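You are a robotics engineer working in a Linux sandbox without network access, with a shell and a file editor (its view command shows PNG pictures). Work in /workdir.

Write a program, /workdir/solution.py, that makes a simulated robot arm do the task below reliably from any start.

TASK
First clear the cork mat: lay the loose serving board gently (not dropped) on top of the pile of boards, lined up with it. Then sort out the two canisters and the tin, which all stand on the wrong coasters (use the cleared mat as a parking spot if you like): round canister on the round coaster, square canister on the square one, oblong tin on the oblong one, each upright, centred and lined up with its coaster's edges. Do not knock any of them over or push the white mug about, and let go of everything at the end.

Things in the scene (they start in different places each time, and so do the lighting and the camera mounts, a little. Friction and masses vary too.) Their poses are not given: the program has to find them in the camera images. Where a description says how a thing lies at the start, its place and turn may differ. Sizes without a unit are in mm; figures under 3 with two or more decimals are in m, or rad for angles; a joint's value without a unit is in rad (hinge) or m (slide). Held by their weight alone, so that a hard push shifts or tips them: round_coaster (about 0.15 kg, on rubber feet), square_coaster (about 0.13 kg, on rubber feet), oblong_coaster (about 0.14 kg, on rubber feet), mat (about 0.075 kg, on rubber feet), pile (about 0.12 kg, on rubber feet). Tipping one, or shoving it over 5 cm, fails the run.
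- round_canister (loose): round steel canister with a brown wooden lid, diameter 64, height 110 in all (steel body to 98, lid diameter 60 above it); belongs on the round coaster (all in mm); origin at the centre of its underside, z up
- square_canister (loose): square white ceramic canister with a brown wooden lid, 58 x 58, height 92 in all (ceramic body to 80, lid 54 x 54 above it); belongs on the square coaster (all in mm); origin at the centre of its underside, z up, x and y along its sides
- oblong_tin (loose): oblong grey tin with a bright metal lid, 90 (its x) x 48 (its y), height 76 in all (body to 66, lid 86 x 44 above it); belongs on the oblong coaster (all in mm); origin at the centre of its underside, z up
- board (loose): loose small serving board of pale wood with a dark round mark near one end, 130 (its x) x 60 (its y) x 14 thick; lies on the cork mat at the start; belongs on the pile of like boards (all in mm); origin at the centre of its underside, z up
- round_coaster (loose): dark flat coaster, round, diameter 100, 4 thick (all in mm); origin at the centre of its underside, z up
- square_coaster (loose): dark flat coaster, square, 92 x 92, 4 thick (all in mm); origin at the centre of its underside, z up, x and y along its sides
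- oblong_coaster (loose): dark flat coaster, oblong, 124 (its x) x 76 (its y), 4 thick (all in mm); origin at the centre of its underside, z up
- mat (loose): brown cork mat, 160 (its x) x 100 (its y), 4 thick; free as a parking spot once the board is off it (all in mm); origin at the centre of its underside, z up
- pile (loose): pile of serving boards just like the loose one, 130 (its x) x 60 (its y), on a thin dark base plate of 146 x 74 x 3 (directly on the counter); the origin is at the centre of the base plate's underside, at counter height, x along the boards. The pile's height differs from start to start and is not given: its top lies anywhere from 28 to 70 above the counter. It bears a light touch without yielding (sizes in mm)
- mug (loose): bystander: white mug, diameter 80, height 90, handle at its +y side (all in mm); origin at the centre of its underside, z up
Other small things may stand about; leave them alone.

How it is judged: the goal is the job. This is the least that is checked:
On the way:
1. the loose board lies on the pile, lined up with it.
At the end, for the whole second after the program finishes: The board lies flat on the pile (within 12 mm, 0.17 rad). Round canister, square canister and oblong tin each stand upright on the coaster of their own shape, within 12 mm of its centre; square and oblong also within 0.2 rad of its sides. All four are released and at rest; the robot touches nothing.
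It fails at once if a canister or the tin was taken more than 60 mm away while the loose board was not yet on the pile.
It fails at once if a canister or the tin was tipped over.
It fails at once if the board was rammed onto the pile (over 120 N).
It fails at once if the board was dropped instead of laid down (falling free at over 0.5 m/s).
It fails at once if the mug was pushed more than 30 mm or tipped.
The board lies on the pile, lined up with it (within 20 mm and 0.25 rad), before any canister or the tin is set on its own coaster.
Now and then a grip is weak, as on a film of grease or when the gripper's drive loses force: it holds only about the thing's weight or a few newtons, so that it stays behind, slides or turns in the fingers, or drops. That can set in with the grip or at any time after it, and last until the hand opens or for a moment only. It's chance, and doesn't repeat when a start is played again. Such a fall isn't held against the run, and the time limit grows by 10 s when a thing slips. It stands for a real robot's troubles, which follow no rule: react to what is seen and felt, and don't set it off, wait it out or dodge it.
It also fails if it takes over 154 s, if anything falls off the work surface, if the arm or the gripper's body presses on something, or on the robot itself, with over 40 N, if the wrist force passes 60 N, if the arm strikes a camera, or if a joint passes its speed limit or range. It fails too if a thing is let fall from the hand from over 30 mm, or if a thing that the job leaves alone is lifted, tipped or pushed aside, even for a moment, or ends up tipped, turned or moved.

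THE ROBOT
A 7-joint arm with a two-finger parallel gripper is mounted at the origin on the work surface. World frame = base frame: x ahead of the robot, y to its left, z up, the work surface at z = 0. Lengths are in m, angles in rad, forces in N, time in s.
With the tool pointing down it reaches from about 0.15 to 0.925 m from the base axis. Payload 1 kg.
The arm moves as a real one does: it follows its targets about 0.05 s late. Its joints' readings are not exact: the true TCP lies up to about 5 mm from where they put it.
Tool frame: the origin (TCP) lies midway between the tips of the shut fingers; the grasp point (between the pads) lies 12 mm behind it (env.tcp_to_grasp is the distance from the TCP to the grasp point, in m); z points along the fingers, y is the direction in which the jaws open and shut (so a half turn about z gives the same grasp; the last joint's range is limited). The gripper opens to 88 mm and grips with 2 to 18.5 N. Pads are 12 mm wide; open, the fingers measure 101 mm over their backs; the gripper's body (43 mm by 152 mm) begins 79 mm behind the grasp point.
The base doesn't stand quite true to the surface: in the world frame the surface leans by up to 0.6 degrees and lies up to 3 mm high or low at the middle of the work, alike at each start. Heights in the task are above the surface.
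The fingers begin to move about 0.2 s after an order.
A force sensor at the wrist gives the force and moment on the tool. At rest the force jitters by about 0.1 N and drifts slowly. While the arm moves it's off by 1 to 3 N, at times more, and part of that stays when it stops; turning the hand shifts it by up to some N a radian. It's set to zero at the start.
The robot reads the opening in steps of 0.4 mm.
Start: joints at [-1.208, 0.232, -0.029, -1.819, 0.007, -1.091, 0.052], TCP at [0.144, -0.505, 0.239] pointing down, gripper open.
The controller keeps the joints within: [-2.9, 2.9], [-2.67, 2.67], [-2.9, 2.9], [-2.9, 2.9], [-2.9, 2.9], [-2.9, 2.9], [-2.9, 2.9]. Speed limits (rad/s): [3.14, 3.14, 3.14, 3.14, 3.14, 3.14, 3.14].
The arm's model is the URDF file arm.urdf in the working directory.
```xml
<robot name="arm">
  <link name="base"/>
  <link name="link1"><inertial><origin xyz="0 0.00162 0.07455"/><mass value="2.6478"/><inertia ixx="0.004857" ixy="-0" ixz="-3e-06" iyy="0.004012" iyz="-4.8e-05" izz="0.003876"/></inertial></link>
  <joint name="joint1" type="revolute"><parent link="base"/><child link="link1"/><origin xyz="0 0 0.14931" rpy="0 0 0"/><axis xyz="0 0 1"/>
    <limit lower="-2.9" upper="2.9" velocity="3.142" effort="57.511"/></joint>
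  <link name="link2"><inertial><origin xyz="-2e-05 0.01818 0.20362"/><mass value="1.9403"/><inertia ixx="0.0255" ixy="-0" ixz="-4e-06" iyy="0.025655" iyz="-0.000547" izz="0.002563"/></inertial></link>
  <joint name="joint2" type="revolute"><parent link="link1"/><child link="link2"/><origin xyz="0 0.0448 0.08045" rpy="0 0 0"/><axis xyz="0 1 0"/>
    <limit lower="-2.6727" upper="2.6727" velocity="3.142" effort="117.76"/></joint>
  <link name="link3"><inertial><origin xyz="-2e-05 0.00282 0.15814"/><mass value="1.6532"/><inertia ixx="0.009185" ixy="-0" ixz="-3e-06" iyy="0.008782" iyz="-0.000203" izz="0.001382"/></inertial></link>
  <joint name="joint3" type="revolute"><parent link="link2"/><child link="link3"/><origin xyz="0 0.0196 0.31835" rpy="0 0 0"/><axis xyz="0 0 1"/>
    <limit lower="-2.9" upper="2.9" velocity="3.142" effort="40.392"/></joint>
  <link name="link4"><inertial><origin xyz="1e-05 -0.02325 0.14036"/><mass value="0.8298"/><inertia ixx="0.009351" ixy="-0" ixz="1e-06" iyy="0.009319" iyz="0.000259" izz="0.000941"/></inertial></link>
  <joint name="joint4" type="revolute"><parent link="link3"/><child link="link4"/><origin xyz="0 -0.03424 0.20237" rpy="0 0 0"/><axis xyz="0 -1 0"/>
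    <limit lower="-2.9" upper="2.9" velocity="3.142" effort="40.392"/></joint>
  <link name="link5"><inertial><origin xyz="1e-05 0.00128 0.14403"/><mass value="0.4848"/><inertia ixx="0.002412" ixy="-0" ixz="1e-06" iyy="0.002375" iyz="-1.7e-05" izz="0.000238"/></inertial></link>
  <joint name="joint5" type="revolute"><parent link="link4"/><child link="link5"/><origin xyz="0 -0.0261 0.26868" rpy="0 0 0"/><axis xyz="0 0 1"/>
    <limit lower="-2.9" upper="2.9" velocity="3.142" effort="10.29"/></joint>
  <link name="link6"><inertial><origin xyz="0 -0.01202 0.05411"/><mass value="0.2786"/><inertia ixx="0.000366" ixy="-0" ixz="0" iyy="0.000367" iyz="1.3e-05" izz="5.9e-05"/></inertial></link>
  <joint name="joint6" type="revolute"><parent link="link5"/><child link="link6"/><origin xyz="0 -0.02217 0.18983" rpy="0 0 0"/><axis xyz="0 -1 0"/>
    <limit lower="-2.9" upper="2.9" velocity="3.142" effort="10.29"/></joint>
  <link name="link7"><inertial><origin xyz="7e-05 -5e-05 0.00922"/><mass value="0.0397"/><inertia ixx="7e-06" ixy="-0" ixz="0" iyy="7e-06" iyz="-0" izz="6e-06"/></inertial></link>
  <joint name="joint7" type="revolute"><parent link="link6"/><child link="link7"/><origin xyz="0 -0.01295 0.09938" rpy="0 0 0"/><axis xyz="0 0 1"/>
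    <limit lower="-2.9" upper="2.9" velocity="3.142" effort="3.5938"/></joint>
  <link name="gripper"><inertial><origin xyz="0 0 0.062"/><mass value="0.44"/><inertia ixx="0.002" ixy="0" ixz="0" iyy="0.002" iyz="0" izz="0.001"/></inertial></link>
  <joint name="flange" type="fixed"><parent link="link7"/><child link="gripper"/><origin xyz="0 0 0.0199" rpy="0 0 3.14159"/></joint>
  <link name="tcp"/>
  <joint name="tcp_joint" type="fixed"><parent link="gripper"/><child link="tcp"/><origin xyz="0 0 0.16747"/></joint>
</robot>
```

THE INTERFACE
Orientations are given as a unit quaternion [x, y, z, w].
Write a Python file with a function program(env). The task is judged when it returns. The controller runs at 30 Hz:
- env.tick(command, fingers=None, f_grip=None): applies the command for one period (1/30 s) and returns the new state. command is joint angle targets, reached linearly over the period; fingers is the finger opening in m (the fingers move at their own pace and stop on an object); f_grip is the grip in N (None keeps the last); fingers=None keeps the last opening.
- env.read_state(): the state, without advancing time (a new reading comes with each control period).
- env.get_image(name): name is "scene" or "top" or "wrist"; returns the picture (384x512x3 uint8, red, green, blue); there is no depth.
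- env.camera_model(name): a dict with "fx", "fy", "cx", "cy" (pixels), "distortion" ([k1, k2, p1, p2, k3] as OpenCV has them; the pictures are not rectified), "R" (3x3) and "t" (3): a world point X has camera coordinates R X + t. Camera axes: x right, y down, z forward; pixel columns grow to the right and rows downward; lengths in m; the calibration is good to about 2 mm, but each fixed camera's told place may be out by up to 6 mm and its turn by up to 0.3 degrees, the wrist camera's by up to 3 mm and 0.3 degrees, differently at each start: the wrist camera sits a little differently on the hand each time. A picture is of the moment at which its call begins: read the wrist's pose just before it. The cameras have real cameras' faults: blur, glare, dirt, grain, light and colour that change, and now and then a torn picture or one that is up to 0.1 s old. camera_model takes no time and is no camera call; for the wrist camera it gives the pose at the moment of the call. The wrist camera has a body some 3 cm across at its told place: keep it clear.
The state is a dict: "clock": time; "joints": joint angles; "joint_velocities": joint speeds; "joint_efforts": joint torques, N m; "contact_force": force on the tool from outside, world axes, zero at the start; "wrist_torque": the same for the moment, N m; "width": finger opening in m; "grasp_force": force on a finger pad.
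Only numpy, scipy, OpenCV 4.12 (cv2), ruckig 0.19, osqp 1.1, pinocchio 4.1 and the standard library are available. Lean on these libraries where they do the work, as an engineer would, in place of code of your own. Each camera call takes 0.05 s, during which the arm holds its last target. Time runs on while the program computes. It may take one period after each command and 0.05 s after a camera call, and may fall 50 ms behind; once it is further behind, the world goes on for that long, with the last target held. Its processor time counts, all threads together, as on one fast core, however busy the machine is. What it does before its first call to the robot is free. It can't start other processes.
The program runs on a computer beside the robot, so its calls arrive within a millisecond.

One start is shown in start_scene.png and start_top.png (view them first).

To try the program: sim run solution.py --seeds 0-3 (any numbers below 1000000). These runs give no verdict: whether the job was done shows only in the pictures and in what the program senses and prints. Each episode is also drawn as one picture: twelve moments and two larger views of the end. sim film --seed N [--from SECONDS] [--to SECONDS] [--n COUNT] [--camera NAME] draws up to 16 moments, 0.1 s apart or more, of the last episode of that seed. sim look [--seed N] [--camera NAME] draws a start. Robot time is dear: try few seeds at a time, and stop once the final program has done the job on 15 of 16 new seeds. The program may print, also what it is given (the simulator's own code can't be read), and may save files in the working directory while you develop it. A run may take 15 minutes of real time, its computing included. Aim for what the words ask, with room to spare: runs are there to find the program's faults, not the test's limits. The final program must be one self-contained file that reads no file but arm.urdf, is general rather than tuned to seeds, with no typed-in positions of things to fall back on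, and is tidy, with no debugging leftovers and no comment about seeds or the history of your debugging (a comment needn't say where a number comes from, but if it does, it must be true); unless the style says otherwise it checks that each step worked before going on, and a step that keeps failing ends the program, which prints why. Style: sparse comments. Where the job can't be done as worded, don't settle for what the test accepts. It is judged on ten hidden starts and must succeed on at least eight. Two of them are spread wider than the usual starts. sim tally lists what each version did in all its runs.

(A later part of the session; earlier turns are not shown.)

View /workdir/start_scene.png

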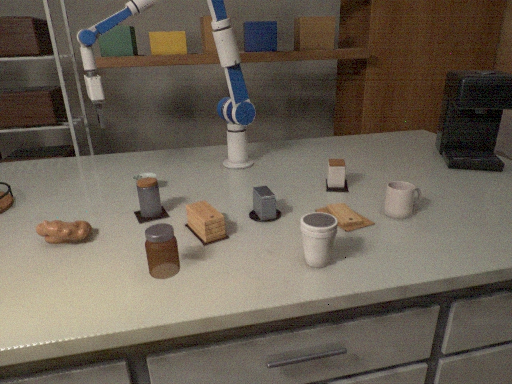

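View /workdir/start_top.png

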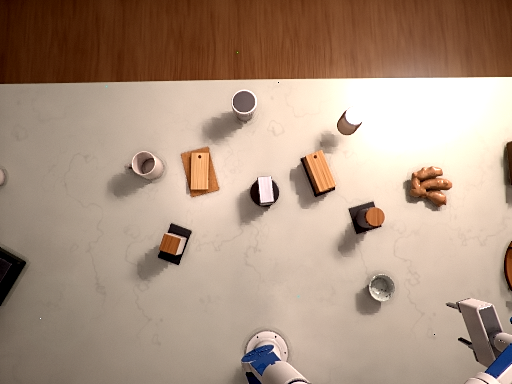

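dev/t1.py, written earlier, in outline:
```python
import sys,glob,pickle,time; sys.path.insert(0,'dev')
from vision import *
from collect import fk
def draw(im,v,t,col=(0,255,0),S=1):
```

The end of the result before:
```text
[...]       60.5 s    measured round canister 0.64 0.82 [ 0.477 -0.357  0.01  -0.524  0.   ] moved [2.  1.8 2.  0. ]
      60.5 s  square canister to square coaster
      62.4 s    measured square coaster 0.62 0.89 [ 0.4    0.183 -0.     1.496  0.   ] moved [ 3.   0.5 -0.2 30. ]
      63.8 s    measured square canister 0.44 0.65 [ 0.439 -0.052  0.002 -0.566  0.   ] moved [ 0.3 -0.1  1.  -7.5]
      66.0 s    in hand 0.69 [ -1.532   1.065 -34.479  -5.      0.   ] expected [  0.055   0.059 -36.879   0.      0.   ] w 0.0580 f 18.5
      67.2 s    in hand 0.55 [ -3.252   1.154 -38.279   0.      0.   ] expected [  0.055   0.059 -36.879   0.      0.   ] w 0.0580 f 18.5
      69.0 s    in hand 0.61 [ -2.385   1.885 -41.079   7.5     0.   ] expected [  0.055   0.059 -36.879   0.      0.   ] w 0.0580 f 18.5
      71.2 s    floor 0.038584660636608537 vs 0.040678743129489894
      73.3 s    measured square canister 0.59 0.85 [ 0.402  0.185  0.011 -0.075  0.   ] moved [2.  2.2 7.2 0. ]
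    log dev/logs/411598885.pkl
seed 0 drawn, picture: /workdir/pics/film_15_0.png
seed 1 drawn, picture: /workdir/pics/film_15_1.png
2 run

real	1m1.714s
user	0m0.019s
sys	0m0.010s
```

```bash
cd /workdir; cat > dev/fits.py <<'E'
import sys,pickle; sys.path.insert(0,'dev')
from t1 import *
def thing(name,layers,period):
    return Thing(name,[(l[0]*2e3,l[1]*2e3,l[2]*1e3,l[3]*1e3) for l in layers],period)
if __name__=='__main__':
    L=pickle.load(open(sys.argv[1],'rb')); ims={}
    for name,layers,period,idx,p0,(s,p),reach in L['fits']:
        n,c,im,st=L['images'][idx]; v=View(im,c); im=ims.setdefault(idx,im.copy()); t=thing(name,layers,period); t.pose=p; draw(im,v,t)
        cv2.putText(im,f"{idx} t{st['clock']:.1f}",(5,15),0,.5,(255,0,0))
    ims=list(ims.values())[int(sys.argv[2]):int(sys.argv[3])]
    while len(ims)%4: ims.append(ims[0]*0)
    cv2.imwrite('dev/m.png',np.vstack([np.hstack(ims[i:i+4]) for i in range(0,len(ims),4)])[...,::-1])
E
python3 dev/fits.py dev/logs/410409358.pkl 0 20
```

View /workdir/dev/m.png

View /workdir/pics/film_15_0.png

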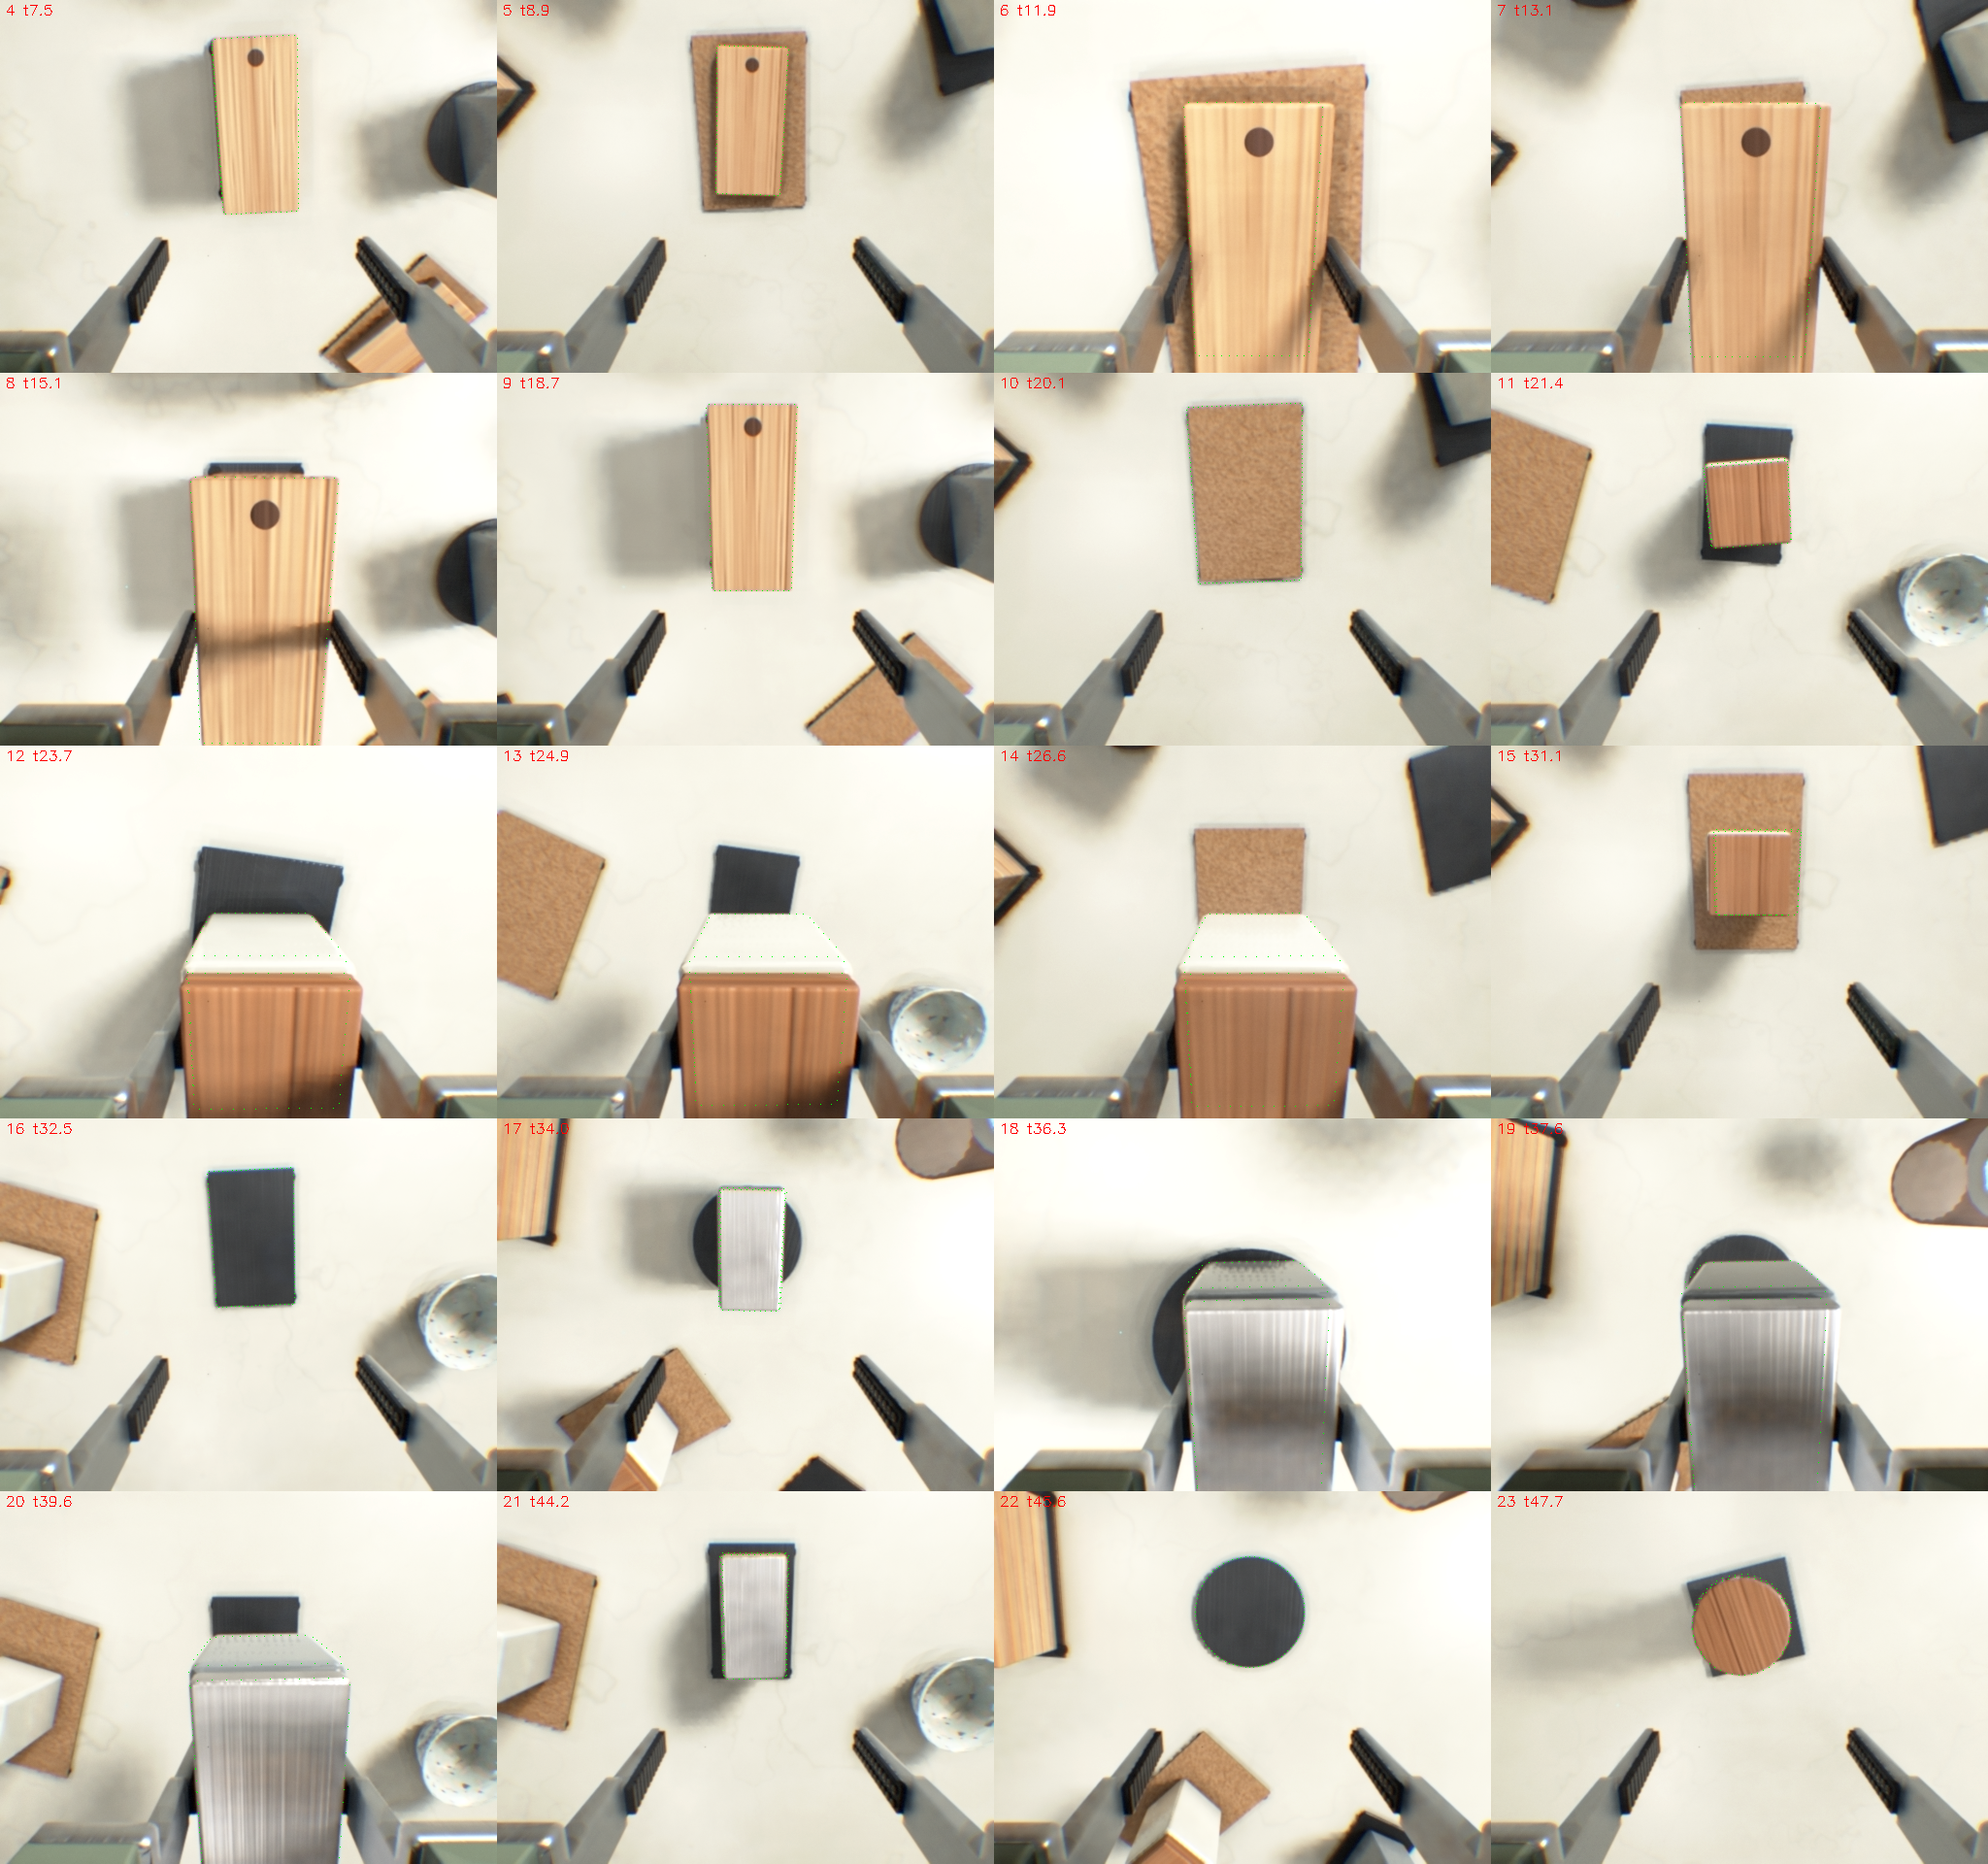

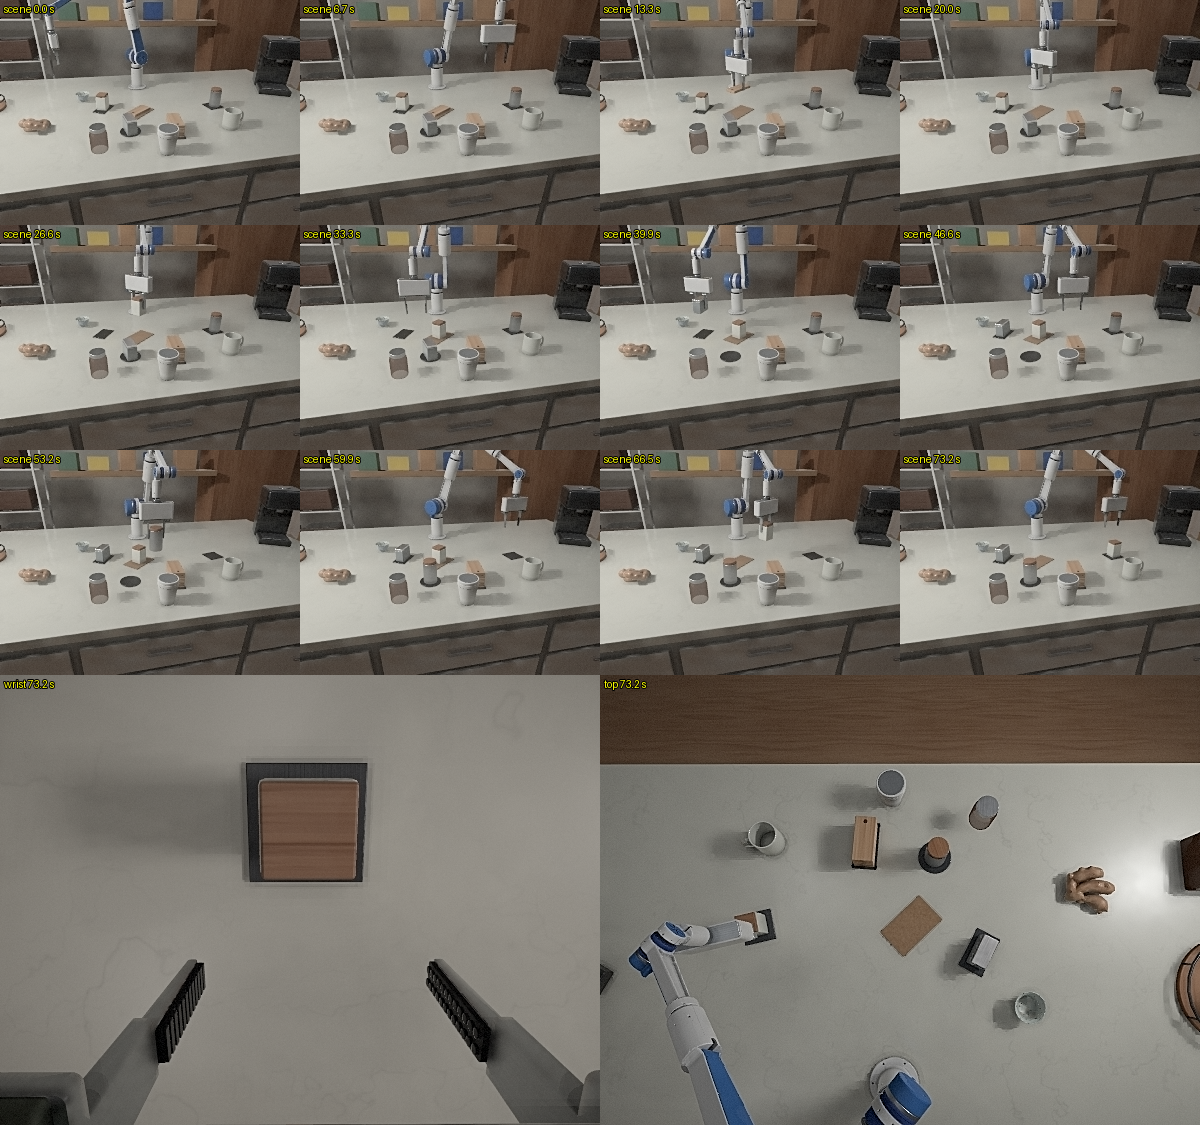

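```bash
cd /workdir; sim run dev/logged.py --seeds 20-25 > dev/out.txt; grep -E "^seed|peaks|in hand|floor|log|Error|stopped" dev/out.txt | cut -c1-150 | sed 's/expected//; s/  */ /g'
```

```text
seed 20: ran (73.22 s, 1.25 s of it while the program computed)
 peaks (forces smoothed over 0.04 s; joint_speed as a share of its limit): {'wrist_N': 10.28, 'joint_speed': 0.77}
 10.9 s floor 0.007544676006791512 vs 0.0064
 11.6 s in hand 0.80 [ 1.168 -0.762 -1.211 -5. 0. ] [ 0.315 -0.241 -2.811 0. 0. ] w 0.0596 f 18.5
 12.8 s in hand 0.74 [ 0.017 -1.113 -3.211 5. 0. ] [ 0.315 -0.241 -2.811 0. 0. ] w 0.0596 f 18.5
 14.4 s in hand 0.60 [ 4.855 -0.717 -2.811 0. 0. ] [ 0.315 -0.241 -2.811 0. 0. ] w 0.0596 f 18.5
 16.3 s floor 0.06489825955217199 vs 0.06521055160303506
 23.6 s in hand 0.67 [ -2.098 -1.282 -49.915 10. 0. ] [ -0.062 0.02 -36.915 0. 0. ] w 0.0580 f 18.5
 24.8 s in hand 0.62 [ -3.031 -0.407 -52.915 0. 0. ] [ -0.062 0.02 -36.915 0. 0. ] w 0.0580 f 18.5
 26.9 s in hand 0.48 [ -1.876 -1.287 -38.915 12.5 0. ] [ -0.062 0.02 -36.915 0. 0. ] w 0.0580 f 18.5
 29.1 s floor 0.04287066270033979 vs 0.0443149137816798
 37.1 s in hand 0.71 [ -0.045 -1.493 -16.444 7.5 0. ] [ -0.072 -0.159 -20.844 0. 0. ] w 0.0480 f 18.5
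 38.4 s in hand 0.64 [ -0.486 0.252 -30.044 -5. 0. ] [ -0.072 -0.159 -20.844 0. 0. ] w 0.0480 f 18.5
 41.5 s in hand 0.62 [ -0.365 -0.222 -29.044 0. 0. ] [ -0.072 -0.159 -20.844 0. 0. ] w 0.0480 f 18.5
 43.6 s floor 0.023325581362540704 vs 0.02524387661572129
 51.6 s in hand 0.56 [ -0.117 -0.351 -49.841 0. 0. ] [ 0.143 -0.201 -54.641 0. 0. ] w 0.0636 f 18.5
 52.8 s in hand 0.58 [ 0.193 -0.287 -49.041 0. 0. ] [ 0.143 -0.201 -54.641 0. 0. ] w 0.0636 f 18.5
 55.1 s in hand 0.68 [ -0.823 -0.528 -62.041 0. 0. ] [ 0.143 -0.201 -54.641 0. 0. ] w 0.0636 f 18.5
 57.2 s floor 0.06061733546918999 vs 0.06204075998365395
 64.5 s in hand 0.66 [ -1.419 -0.539 -33.877 5. 0. ] [ -0.077 -0.093 -36.877 0. 0. ] w 0.0580 f 18.5
 65.7 s in hand 0.52 [ -2.581 -1.078 -36.477 0. 0. ] [ -0.077 -0.093 -36.877 0. 0. ] w 0.0580 f 18.5
 67.4 s in hand 0.61 [ -1.991 -1.101 -40.277 7.5 0. ] [ -0.077 -0.093 -36.877 0. 0. ] w 0.0580 f 18.5
 69.6 s floor 0.04217648898455564 vs 0.04587707139061011
 log dev/logs/508633268.pkl
seed 21: ran (73.25 s, 1.42 s of it while the program computed)
 peaks (forces smoothed over 0.04 s; joint_speed as a share of its limit): {'wrist_N': 5.62, 'joint_speed': 0.5}
 11.0 s floor 0.008127887177990067 vs 0.006
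 11.7 s in hand 0.65 [ 0.623 1.561 -14.995 0. 0. ] [ 0.393 -0.135 -3.795 0. 0. ] w 0.0596 f 18.5
 12.9 s in hand 0.51 [ -0.977 1.765 -13.395 5. 0. ] [ 0.393 -0.135 -3.795 0. 0. ] w 0.0596 f 18.5
 14.6 s in hand 0.70 [ 0.635 -0.403 -5.995 0. 0. ] [ 0.393 -0.135 -3.795 0. 0. ] w 0.0596 f 18.5
 16.5 s floor 0.061541552690118906 vs 0.06159465178718164
 23.3 s in hand 0.53 [ -1.932 1.083 -40.237 -92.5 0. ] [ 0.103 -0.008 -36.837 0. 0. ] w 0.0580 f 18.5
 24.6 s in hand 0.50 [ -2.046 -0.626 -45.237 -20. 0. ] [ 0.103 -0.008 -36.837 0. 0. ] w 0.0580 f 18.5
 26.1 s in hand 0.35 [ -2.327 -0.178 -42.037 -30. 0. ] [ 0.103 -0.008 -36.837 0. 0. ] w 0.0580 f 18.5
 28.2 s floor 0.04429289473551282 vs 0.045637091292396265
 36.0 s in hand 0.73 [ -0.056 -0.677 -15.617 -12.5 0. ] [ 0. -0.141 -20.817 0. 0. ] w 0.0480 f 18.5
 37.3 s in hand 0.77 [ 0.055 -0.334 -22.817 -7.5 0. ] [ 0. -0.141 -20.817 0. 0. ] w 0.0480 f 18.5
 40.5 s in hand 0.68 [ -0.253 -0.398 -23.617 -5. 0. ] [ 0. -0.141 -20.817 0. 0. ] w 0.0480 f 18.5
 42.5 s floor 0.029869627391276993 vs 0.02841729812723193
 51.0 s in hand 0.54 [ -0.775 -0.658 -50.306 0. 0. ] [ 0.025 -0.458 -54.706 0. 0. ] w 0.0632 f 18.5
 52.3 s in hand 0.55 [ 0.025 -0.758 -49.906 0. 0. ] [ 0.025 -0.458 -54.706 0. 0. ] w 0.0632 f 18.5
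 55.5 s in hand 0.69 [ -0.975 -0.958 -62.106 0. 0. ] [ 0.025 -0.458 -54.706 0. 0. ] w 0.0632 f 18.5
 57.6 s floor 0.059886507761259616 vs 0.06070567509895839
 65.2 s in hand 0.55 [ -3.013 -0.505 -42.994 -5. 0. ] [ -0.151 -0.609 -36.794 0. 0. ] w 0.0580 f 18.5
 66.4 s in hand 0.39 [ -4.227 -1.234 -45.994 -22.5 0. ] [ -0.151 -0.609 -36.794 0. 0. ] w 0.0580 f 18.5
 67.9 s in hand 0.53 [ -0.051 -3.58 -36.594 25. 0. ] [ -0.151 -0.609 -36.794 0. 0. ] w 0.0580 f 18.5
 69.7 s floor 0.04911950912583321 vs 0.04519375919191962
 log dev/logs/505077092.pkl
seed 22: ran (70.21 s, 1.21 s of it while the program computed)
 peaks (forces smoothed over 0.04 s; joint_speed as a share of its limit): {'wrist_N': 7.06, 'joint_speed': 0.49}
 10.9 s floor 0.007863654148010463 vs 0.0054
 11.6 s in hand 0.79 [-0.178 -1.16 -3.898 0. 0. ] [ 0.332 -0.033 -4.098 0. 0. ] w 0.0596 f 18.5
 12.9 s in hand 0.62 [ 0.083 -1.41 -3.698 5. 0. ] [ 0.332 -0.033 -4.098 0. 0. ] w 0.0596 f 18.5
 14.4 s in hand 0.64 [ 0.096 -1.025 -9.498 0. 0. ] [ 0.332 -0.033 -4.098 0. 0. ] w 0.0596 f 18.5
 16.3 s floor 0.04049780343009293 vs 0.039697864649859686
 23.2 s in hand 0.66 [ -4.27 -1.402 -53.292 5. 0. ] [ 0.041 -0.107 -36.692 0. 0. ] w 0.0580 f 18.5
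 24.4 s in hand 0.61 [ -5.128 -1.996 -55.692 -2.5 0. ] [ 0.041 -0.107 -36.692 0. 0. ] w 0.0580 f 18.5
 26.0 s in hand 0.49 [ -5.509 -0.531 -56.292 5. 0. ] [ 0.041 -0.107 -36.692 0. 0. ] w 0.0580 f 18.5
 27.9 s floor 0.04420062809284825 vs 0.041091833064098915
 35.2 s in hand 0.64 [ -1.185 -1.729 -18.004 12.5 0. ] [ -0.129 -0.285 -20.804 0. 0. ] w 0.0480 f 18.5
 36.5 s in hand 0.58 [ -0.985 -1.155 -17.604 0. 0. ] [ -0.129 -0.285 -20.804 0. 0. ] w 0.0480 f 18.5
 38.7 s in hand 0.63 [ -1.277 -1.372 -19.404 -7.5 0. ] [ -0.129 -0.285 -20.804 0. 0. ] w 0.0480 f 18.5
 40.9 s floor 0.024385152504363572 vs 0.02740381939033045
 48.2 s in hand 0.60 [ 0.375 -0.329 -46.775 0. 0. ] [ 0.102 -0.256 -54.775 0. 0. ] w 0.0632 f 18.5
 49.4 s in hand 0.54 [ 0.202 -0.429 -50.375 0. 0. ] [ 0.102 -0.256 -54.775 0. 0. ] w 0.0632 f 18.5
 51.0 s in hand 0.70 [ -0.786 -1.117 -62.575 0. 0. ] [ 0.102 -0.256 -54.775 0. 0. ] w 0.0632 f 18.5
 53.0 s floor 0.06211969584181093 vs 0.06217523933359598
 60.0 s in hand 0.58 [ -4.093 -1.393 -59.595 -2.5 0. ] [ 0.119 0.408 -36.795 0. 0. ] w 0.0580 f 18.5
 61.3 s in hand 0.25 [ 6.744 -1.124 -22.595 -5. 0. ] [ 0.119 0.408 -36.795 0. 0. ] w 0.0004 f 0.0
 63.2 s in hand 0.28 [ -1.006 4.017 -38.395 87.5 0. ] [ 0.119 0.408 -36.795 0. 0. ] w 0.0004 f 0.0
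 66.3 s floor None vs 0.0427947961390226
 log dev/logs/513080506.pkl
seed 23: ran (69.26 s, 1.29 s of it while the program computed)
 peaks (forces smoothed over 0.04 s; joint_speed as a share of its limit): {'wrist_N': 10.72, 'joint_speed': 0.73}
 11.8 s floor 0.00937993169609136 vs 0.009000000000000001
 12.5 s in hand 0.84 [ 0.415 -0.939 -1.41 -5. 0. ] [ 0.379 0.123 -2.01 0. 0. ] w 0.0596 f 18.5
 13.7 s in hand 0.73 [ 0.561 -0.803 -2.61 -5. 0. ] [ 0.379 0.123 -2.01 0. 0. ] w 0.0596 f 18.5
 15.7 s in hand 0.76 [ 0.391 -1.017 -3.01 -5. 0. ] [ 0.379 0.123 -2.01 0. 0. ] w 0.0596 f 18.5
 17.3 s floor 0.06664488525032686 vs 0.06301019752044769
 24.4 s in hand 0.63 [ -1.584 -1.391 -39.674 25. 0. ] [ 0.03 -0.015 -36.674 0. 0. ] w 0.0580 f 18.5
 25.6 s in hand 0.58 [ -2.259 -1.035 -41.474 5. 0. ] [ 0.03 -0.015 -36.674 0. 0. ] w 0.0580 f 18.5
 27.5 s in hand 0.54 [ -3.369 -0.592 -53.274 -30. 0. ] [ 0.03 -0.015 -36.674 0. 0. ] w 0.0580 f 18.5
 29.6 s floor 0.04556462347398757 vs 0.04727385502922057
 36.8 s in hand 0.66 [ -0.253 -1.266 -17.226 -0. 0. ] [ 0.151 -0.223 -20.826 0. 0. ] w 0.0480 f 18.5
 38.0 s in hand 0.66 [ -0.575 -0.613 -20.426 -5. 0. ] [ 0.151 -0.223 -20.826 0. 0. ] w 0.0480 f 18.5
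 39.6 s in hand 0.66 [ -0.744 -1.053 -19.426 0. 0. ] [ 0.151 -0.223 -20.826 0. 0. ] w 0.0480 f 18.5
 41.8 s floor 0.027834158022735506 vs 0.03142605425064338
 48.7 s in hand 0.64 [ -0.842 -1.308 -52.052 0. 0. ] [ -0.005 -0.059 -54.852 0. 0. ] w 0.0632 f 18.5
 49.9 s in hand 0.67 [ -0.667 -1.409 -52.252 0. 0. ] [ -0.005 -0.059 -54.852 0. 0. ] w 0.0632 f 18.5
 51.5 s in hand 0.66 [ -1.267 -1.64 -56.052 0. 0. ] [ -0.005 -0.059 -54.852 0. 0. ] w 0.0632 f 18.5
 53.5 s floor 0.06461613420156659 vs 0.06485191471976978
 60.5 s in hand 0.61 [ -2.195 -1.374 -49.191 25. 0. ] [ 0.03 -0.234 -36.791 0. 0. ] w 0.0580 f 18.5
 61.8 s in hand 0.53 [ -3.096 -0.715 -51.791 17.5 0. ] [ 0.03 -0.234 -36.791 0. 0. ] w 0.0580 f 18.5
 63.6 s in hand 0.60 [ -2.941 -0.749 -51.391 12.5 0. ] [ 0.03 -0.234 -36.791 0. 0. ] w 0.0580 f 18.5
 65.7 s floor 0.041952487507168484 vs 0.04339090799411211
 log dev/logs/505722704.pkl
seed 24: ran (71.42 s, 1.22 s of it while the program computed)
 peaks (forces smoothed over 0.04 s; joint_speed as a share of its limit): {'wrist_N': 8.83, 'joint_speed': 0.54}
 11.0 s floor 0.009304486334700907 vs 0.005
 11.7 s in hand 0.84 [-0.195 1.765 -3.548 -5. 0. ] [ 0.234 -0.064 -5.948 0. 0. ] w 0.0596 f 18.5
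 12.9 s in hand 0.69 [-1.257 1.581 -4.548 0. 0. ] [ 0.234 -0.064 -5.948 0. 0. ] w 0.0596 f 18.5
 15.2 s in hand 0.74 [ 0.353 1.864 -5.948 0. 0. ] [ 0.234 -0.064 -5.948 0. 0. ] w 0.0596 f 18.5
 17.1 s floor 0.03855092107066446 vs 0.039548243480361886
 24.7 s in hand 0.69 [ -2.396 1.526 -51.538 7.5 0. ] [ -0.08 0.153 -36.938 0. 0. ] w 0.0580 f 18.5
 25.9 s in hand 0.61 [ -3.683 1.721 -55.538 0. 0. ] [ -0.08 0.153 -36.938 0. 0. ] w 0.0580 f 18.5
 28.1 s in hand 0.53 [ -3.487 1.434 -43.338 42.5 0. ] [ -0.08 0.153 -36.938 0. 0. ] w 0.0580 f 18.5
 30.2 s floor 0.04236676183348492 vs 0.04193788859323864
 37.7 s in hand 0.72 [ -0.655 1.434 -15.819 0. 0. ] [ 0.134 0.401 -20.819 0. 0. ] w 0.0480 f 18.5
 39.0 s in hand 0.61 [ -0.359 3.063 -26.019 7.5 0. ] [ 0.134 0.401 -20.819 0. 0. ] w 0.0480 f 18.5
 40.9 s in hand 0.59 [ -0.334 2.875 -25.819 12.5 0. ] [ 0.134 0.401 -20.819 0. 0. ] w 0.0480 f 18.5
 43.1 s floor 0.02114943905809319 vs 0.024418975161831478
 50.4 s in hand 0.67 [ 0.213 1.391 -50.095 0. 0. ] [ 0.014 0.091 -54.895 0. 0. ] w 0.0636 f 18.5
 51.6 s in hand 0.62 [ 0.212 1.391 -50.095 0. 0. ] [ 0.014 0.091 -54.895 0. 0. ] w 0.0636 f 18.5
 53.6 s in hand 0.64 [ 0.013 1.591 -50.895 0. 0. ] [ 0.014 0.091 -54.895 0. 0. ] w 0.0636 f 18.5
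 55.7 s floor 0.062221031112293074 vs 0.06229489718337905
 62.8 s in hand 0.67 [ -2.045 1.272 -37.601 0. 0. ] [ 0.073 0.273 -36.801 0. 0. ] w 0.0580 f 18.5
 64.0 s in hand 0.53 [ -2.218 0.484 -38.401 37.5 0. ] [ 0.073 0.273 -36.801 0. 0. ] w 0.0580 f 18.5
 65.7 s in hand 0.58 [ -2.285 1.234 -48.001 0. 0. ] [ 0.073 0.273 -36.801 0. 0. ] w 0.0580 f 18.5
 67.8 s floor 0.03850102705402658 vs 0.03940104809399703
 log dev/logs/556801030.pkl
seed 25: ran (74.33 s, 1.23 s of it while the program computed)
 peaks (forces smoothed over 0.04 s; joint_speed as a share of its limit): {'wrist_N': 9.06, 'joint_speed': 0.6}
 11.1 s floor 0.009498447370438617 vs 0.0078000000000000005
 11.8 s in hand 0.78 [ 0.114 1.384 -2.7 -5. 0. ] [ 0.266 -0.264 -3.3 0. 0. ] w 0.0596 f 18.5
 13.1 s in hand 0.74 [-1.467 1.42 -3.3 0. 0. ] [ 0.266 -0.264 -3.3 0. 0. ] w 0.0596 f 18.5
 14.8 s in hand 0.62 [-1.288 0.425 -3.9 10. 0. ] [ 0.266 -0.264 -3.3 0. 0. ] w 0.0596 f 18.5
 16.5 s floor 0.07238467870310486 vs 0.0705003492798637
 23.7 s in hand 0.68 [ -2.797 1.43 -50.65 0. 0. ] [ -0.042 0.221 -36.85 0. 0. ] w 0.0580 f 18.5
 25.0 s in hand 0.54 [ 0.392 -1.661 -31.05 0. 0. ] [ -0.042 0.221 -36.85 0. 0. ] w 0.0580 f 18.5
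 27.3 s in hand 0.53 [ -3.212 1.137 -39.05 5. 0. ] [ -0.042 0.221 -36.85 0. 0. ] w 0.0580 f 18.5
 29.6 s floor 0.044994852391913864 vs 0.04824985835413882
 37.5 s in hand 0.71 [ 0.859 1.324 -24.217 0. 0. ] [ 0.059 0.543 -20.817 0. 0. ] w 0.0480 f 18.5
 38.8 s in hand 0.63 [ -0.794 3.21 -31.417 17.5 0. ] [ 0.059 0.543 -20.817 0. 0. ] w 0.0480 f 18.5
 41.6 s in hand 0.65 [ 0.247 1.668 -25.817 22.5 0. ] [ 0.059 0.543 -20.817 0. 0. ] w 0.0480 f 18.5
 43.9 s floor 0.022982832196420777 vs 0.026817428348903605
 51.7 s in hand 0.72 [ -0.045 1.636 -50.254 0. 0. ] [ 0.037 -0.509 -54.854 0. 0. ] w 0.0632 f 18.5
 53.0 s in hand 0.66 [ -0.965 1.222 -64.854 0. 0. ] [ 0.037 -0.509 -54.854 0. 0. ] w 0.0632 f 18.5
 55.2 s in hand 0.64 [ -0.354 1.573 -52.454 0. 0. ] [ 0.037 -0.509 -54.854 0. 0. ] w 0.0632 f 18.5
 57.1 s floor 0.06648396624339539 vs 0.06425418838144085
 64.7 s in hand 0.57 [ -2.249 1.078 -45.878 0. 0. ] [ 0.245 0.729 -36.878 0. 0. ] w 0.0580 f 18.5
 66.0 s in hand 0.55 [ -3.75 1.269 -49.478 -7.5 0. ] [ 0.245 0.729 -36.878 0. 0. ] w 0.0580 f 18.5
 68.5 s in hand 0.65 [ -2.874 1.474 -47.278 -5. 0. ] [ 0.245 0.729 -36.878 0. 0. ] w 0.0580 f 18.5
 70.8 s floor 0.038525411494259254 vs 0.042478125687605686
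 log dev/logs/562245419.pkl
seed 20 drawn, picture: /workdir/pics/film_21_20.png
seed 21 drawn, picture: /workdir/pics/film_21_21.png
seed 22 drawn, picture: /workdir/pics/film_21_22.png
seed 23 drawn, picture: /workdir/pics/film_21_23.png
seed 24 drawn, picture: /workdir/pics/film_21_24.png
seed 25 drawn, picture: /workdir/pics/film_21_25.png
```

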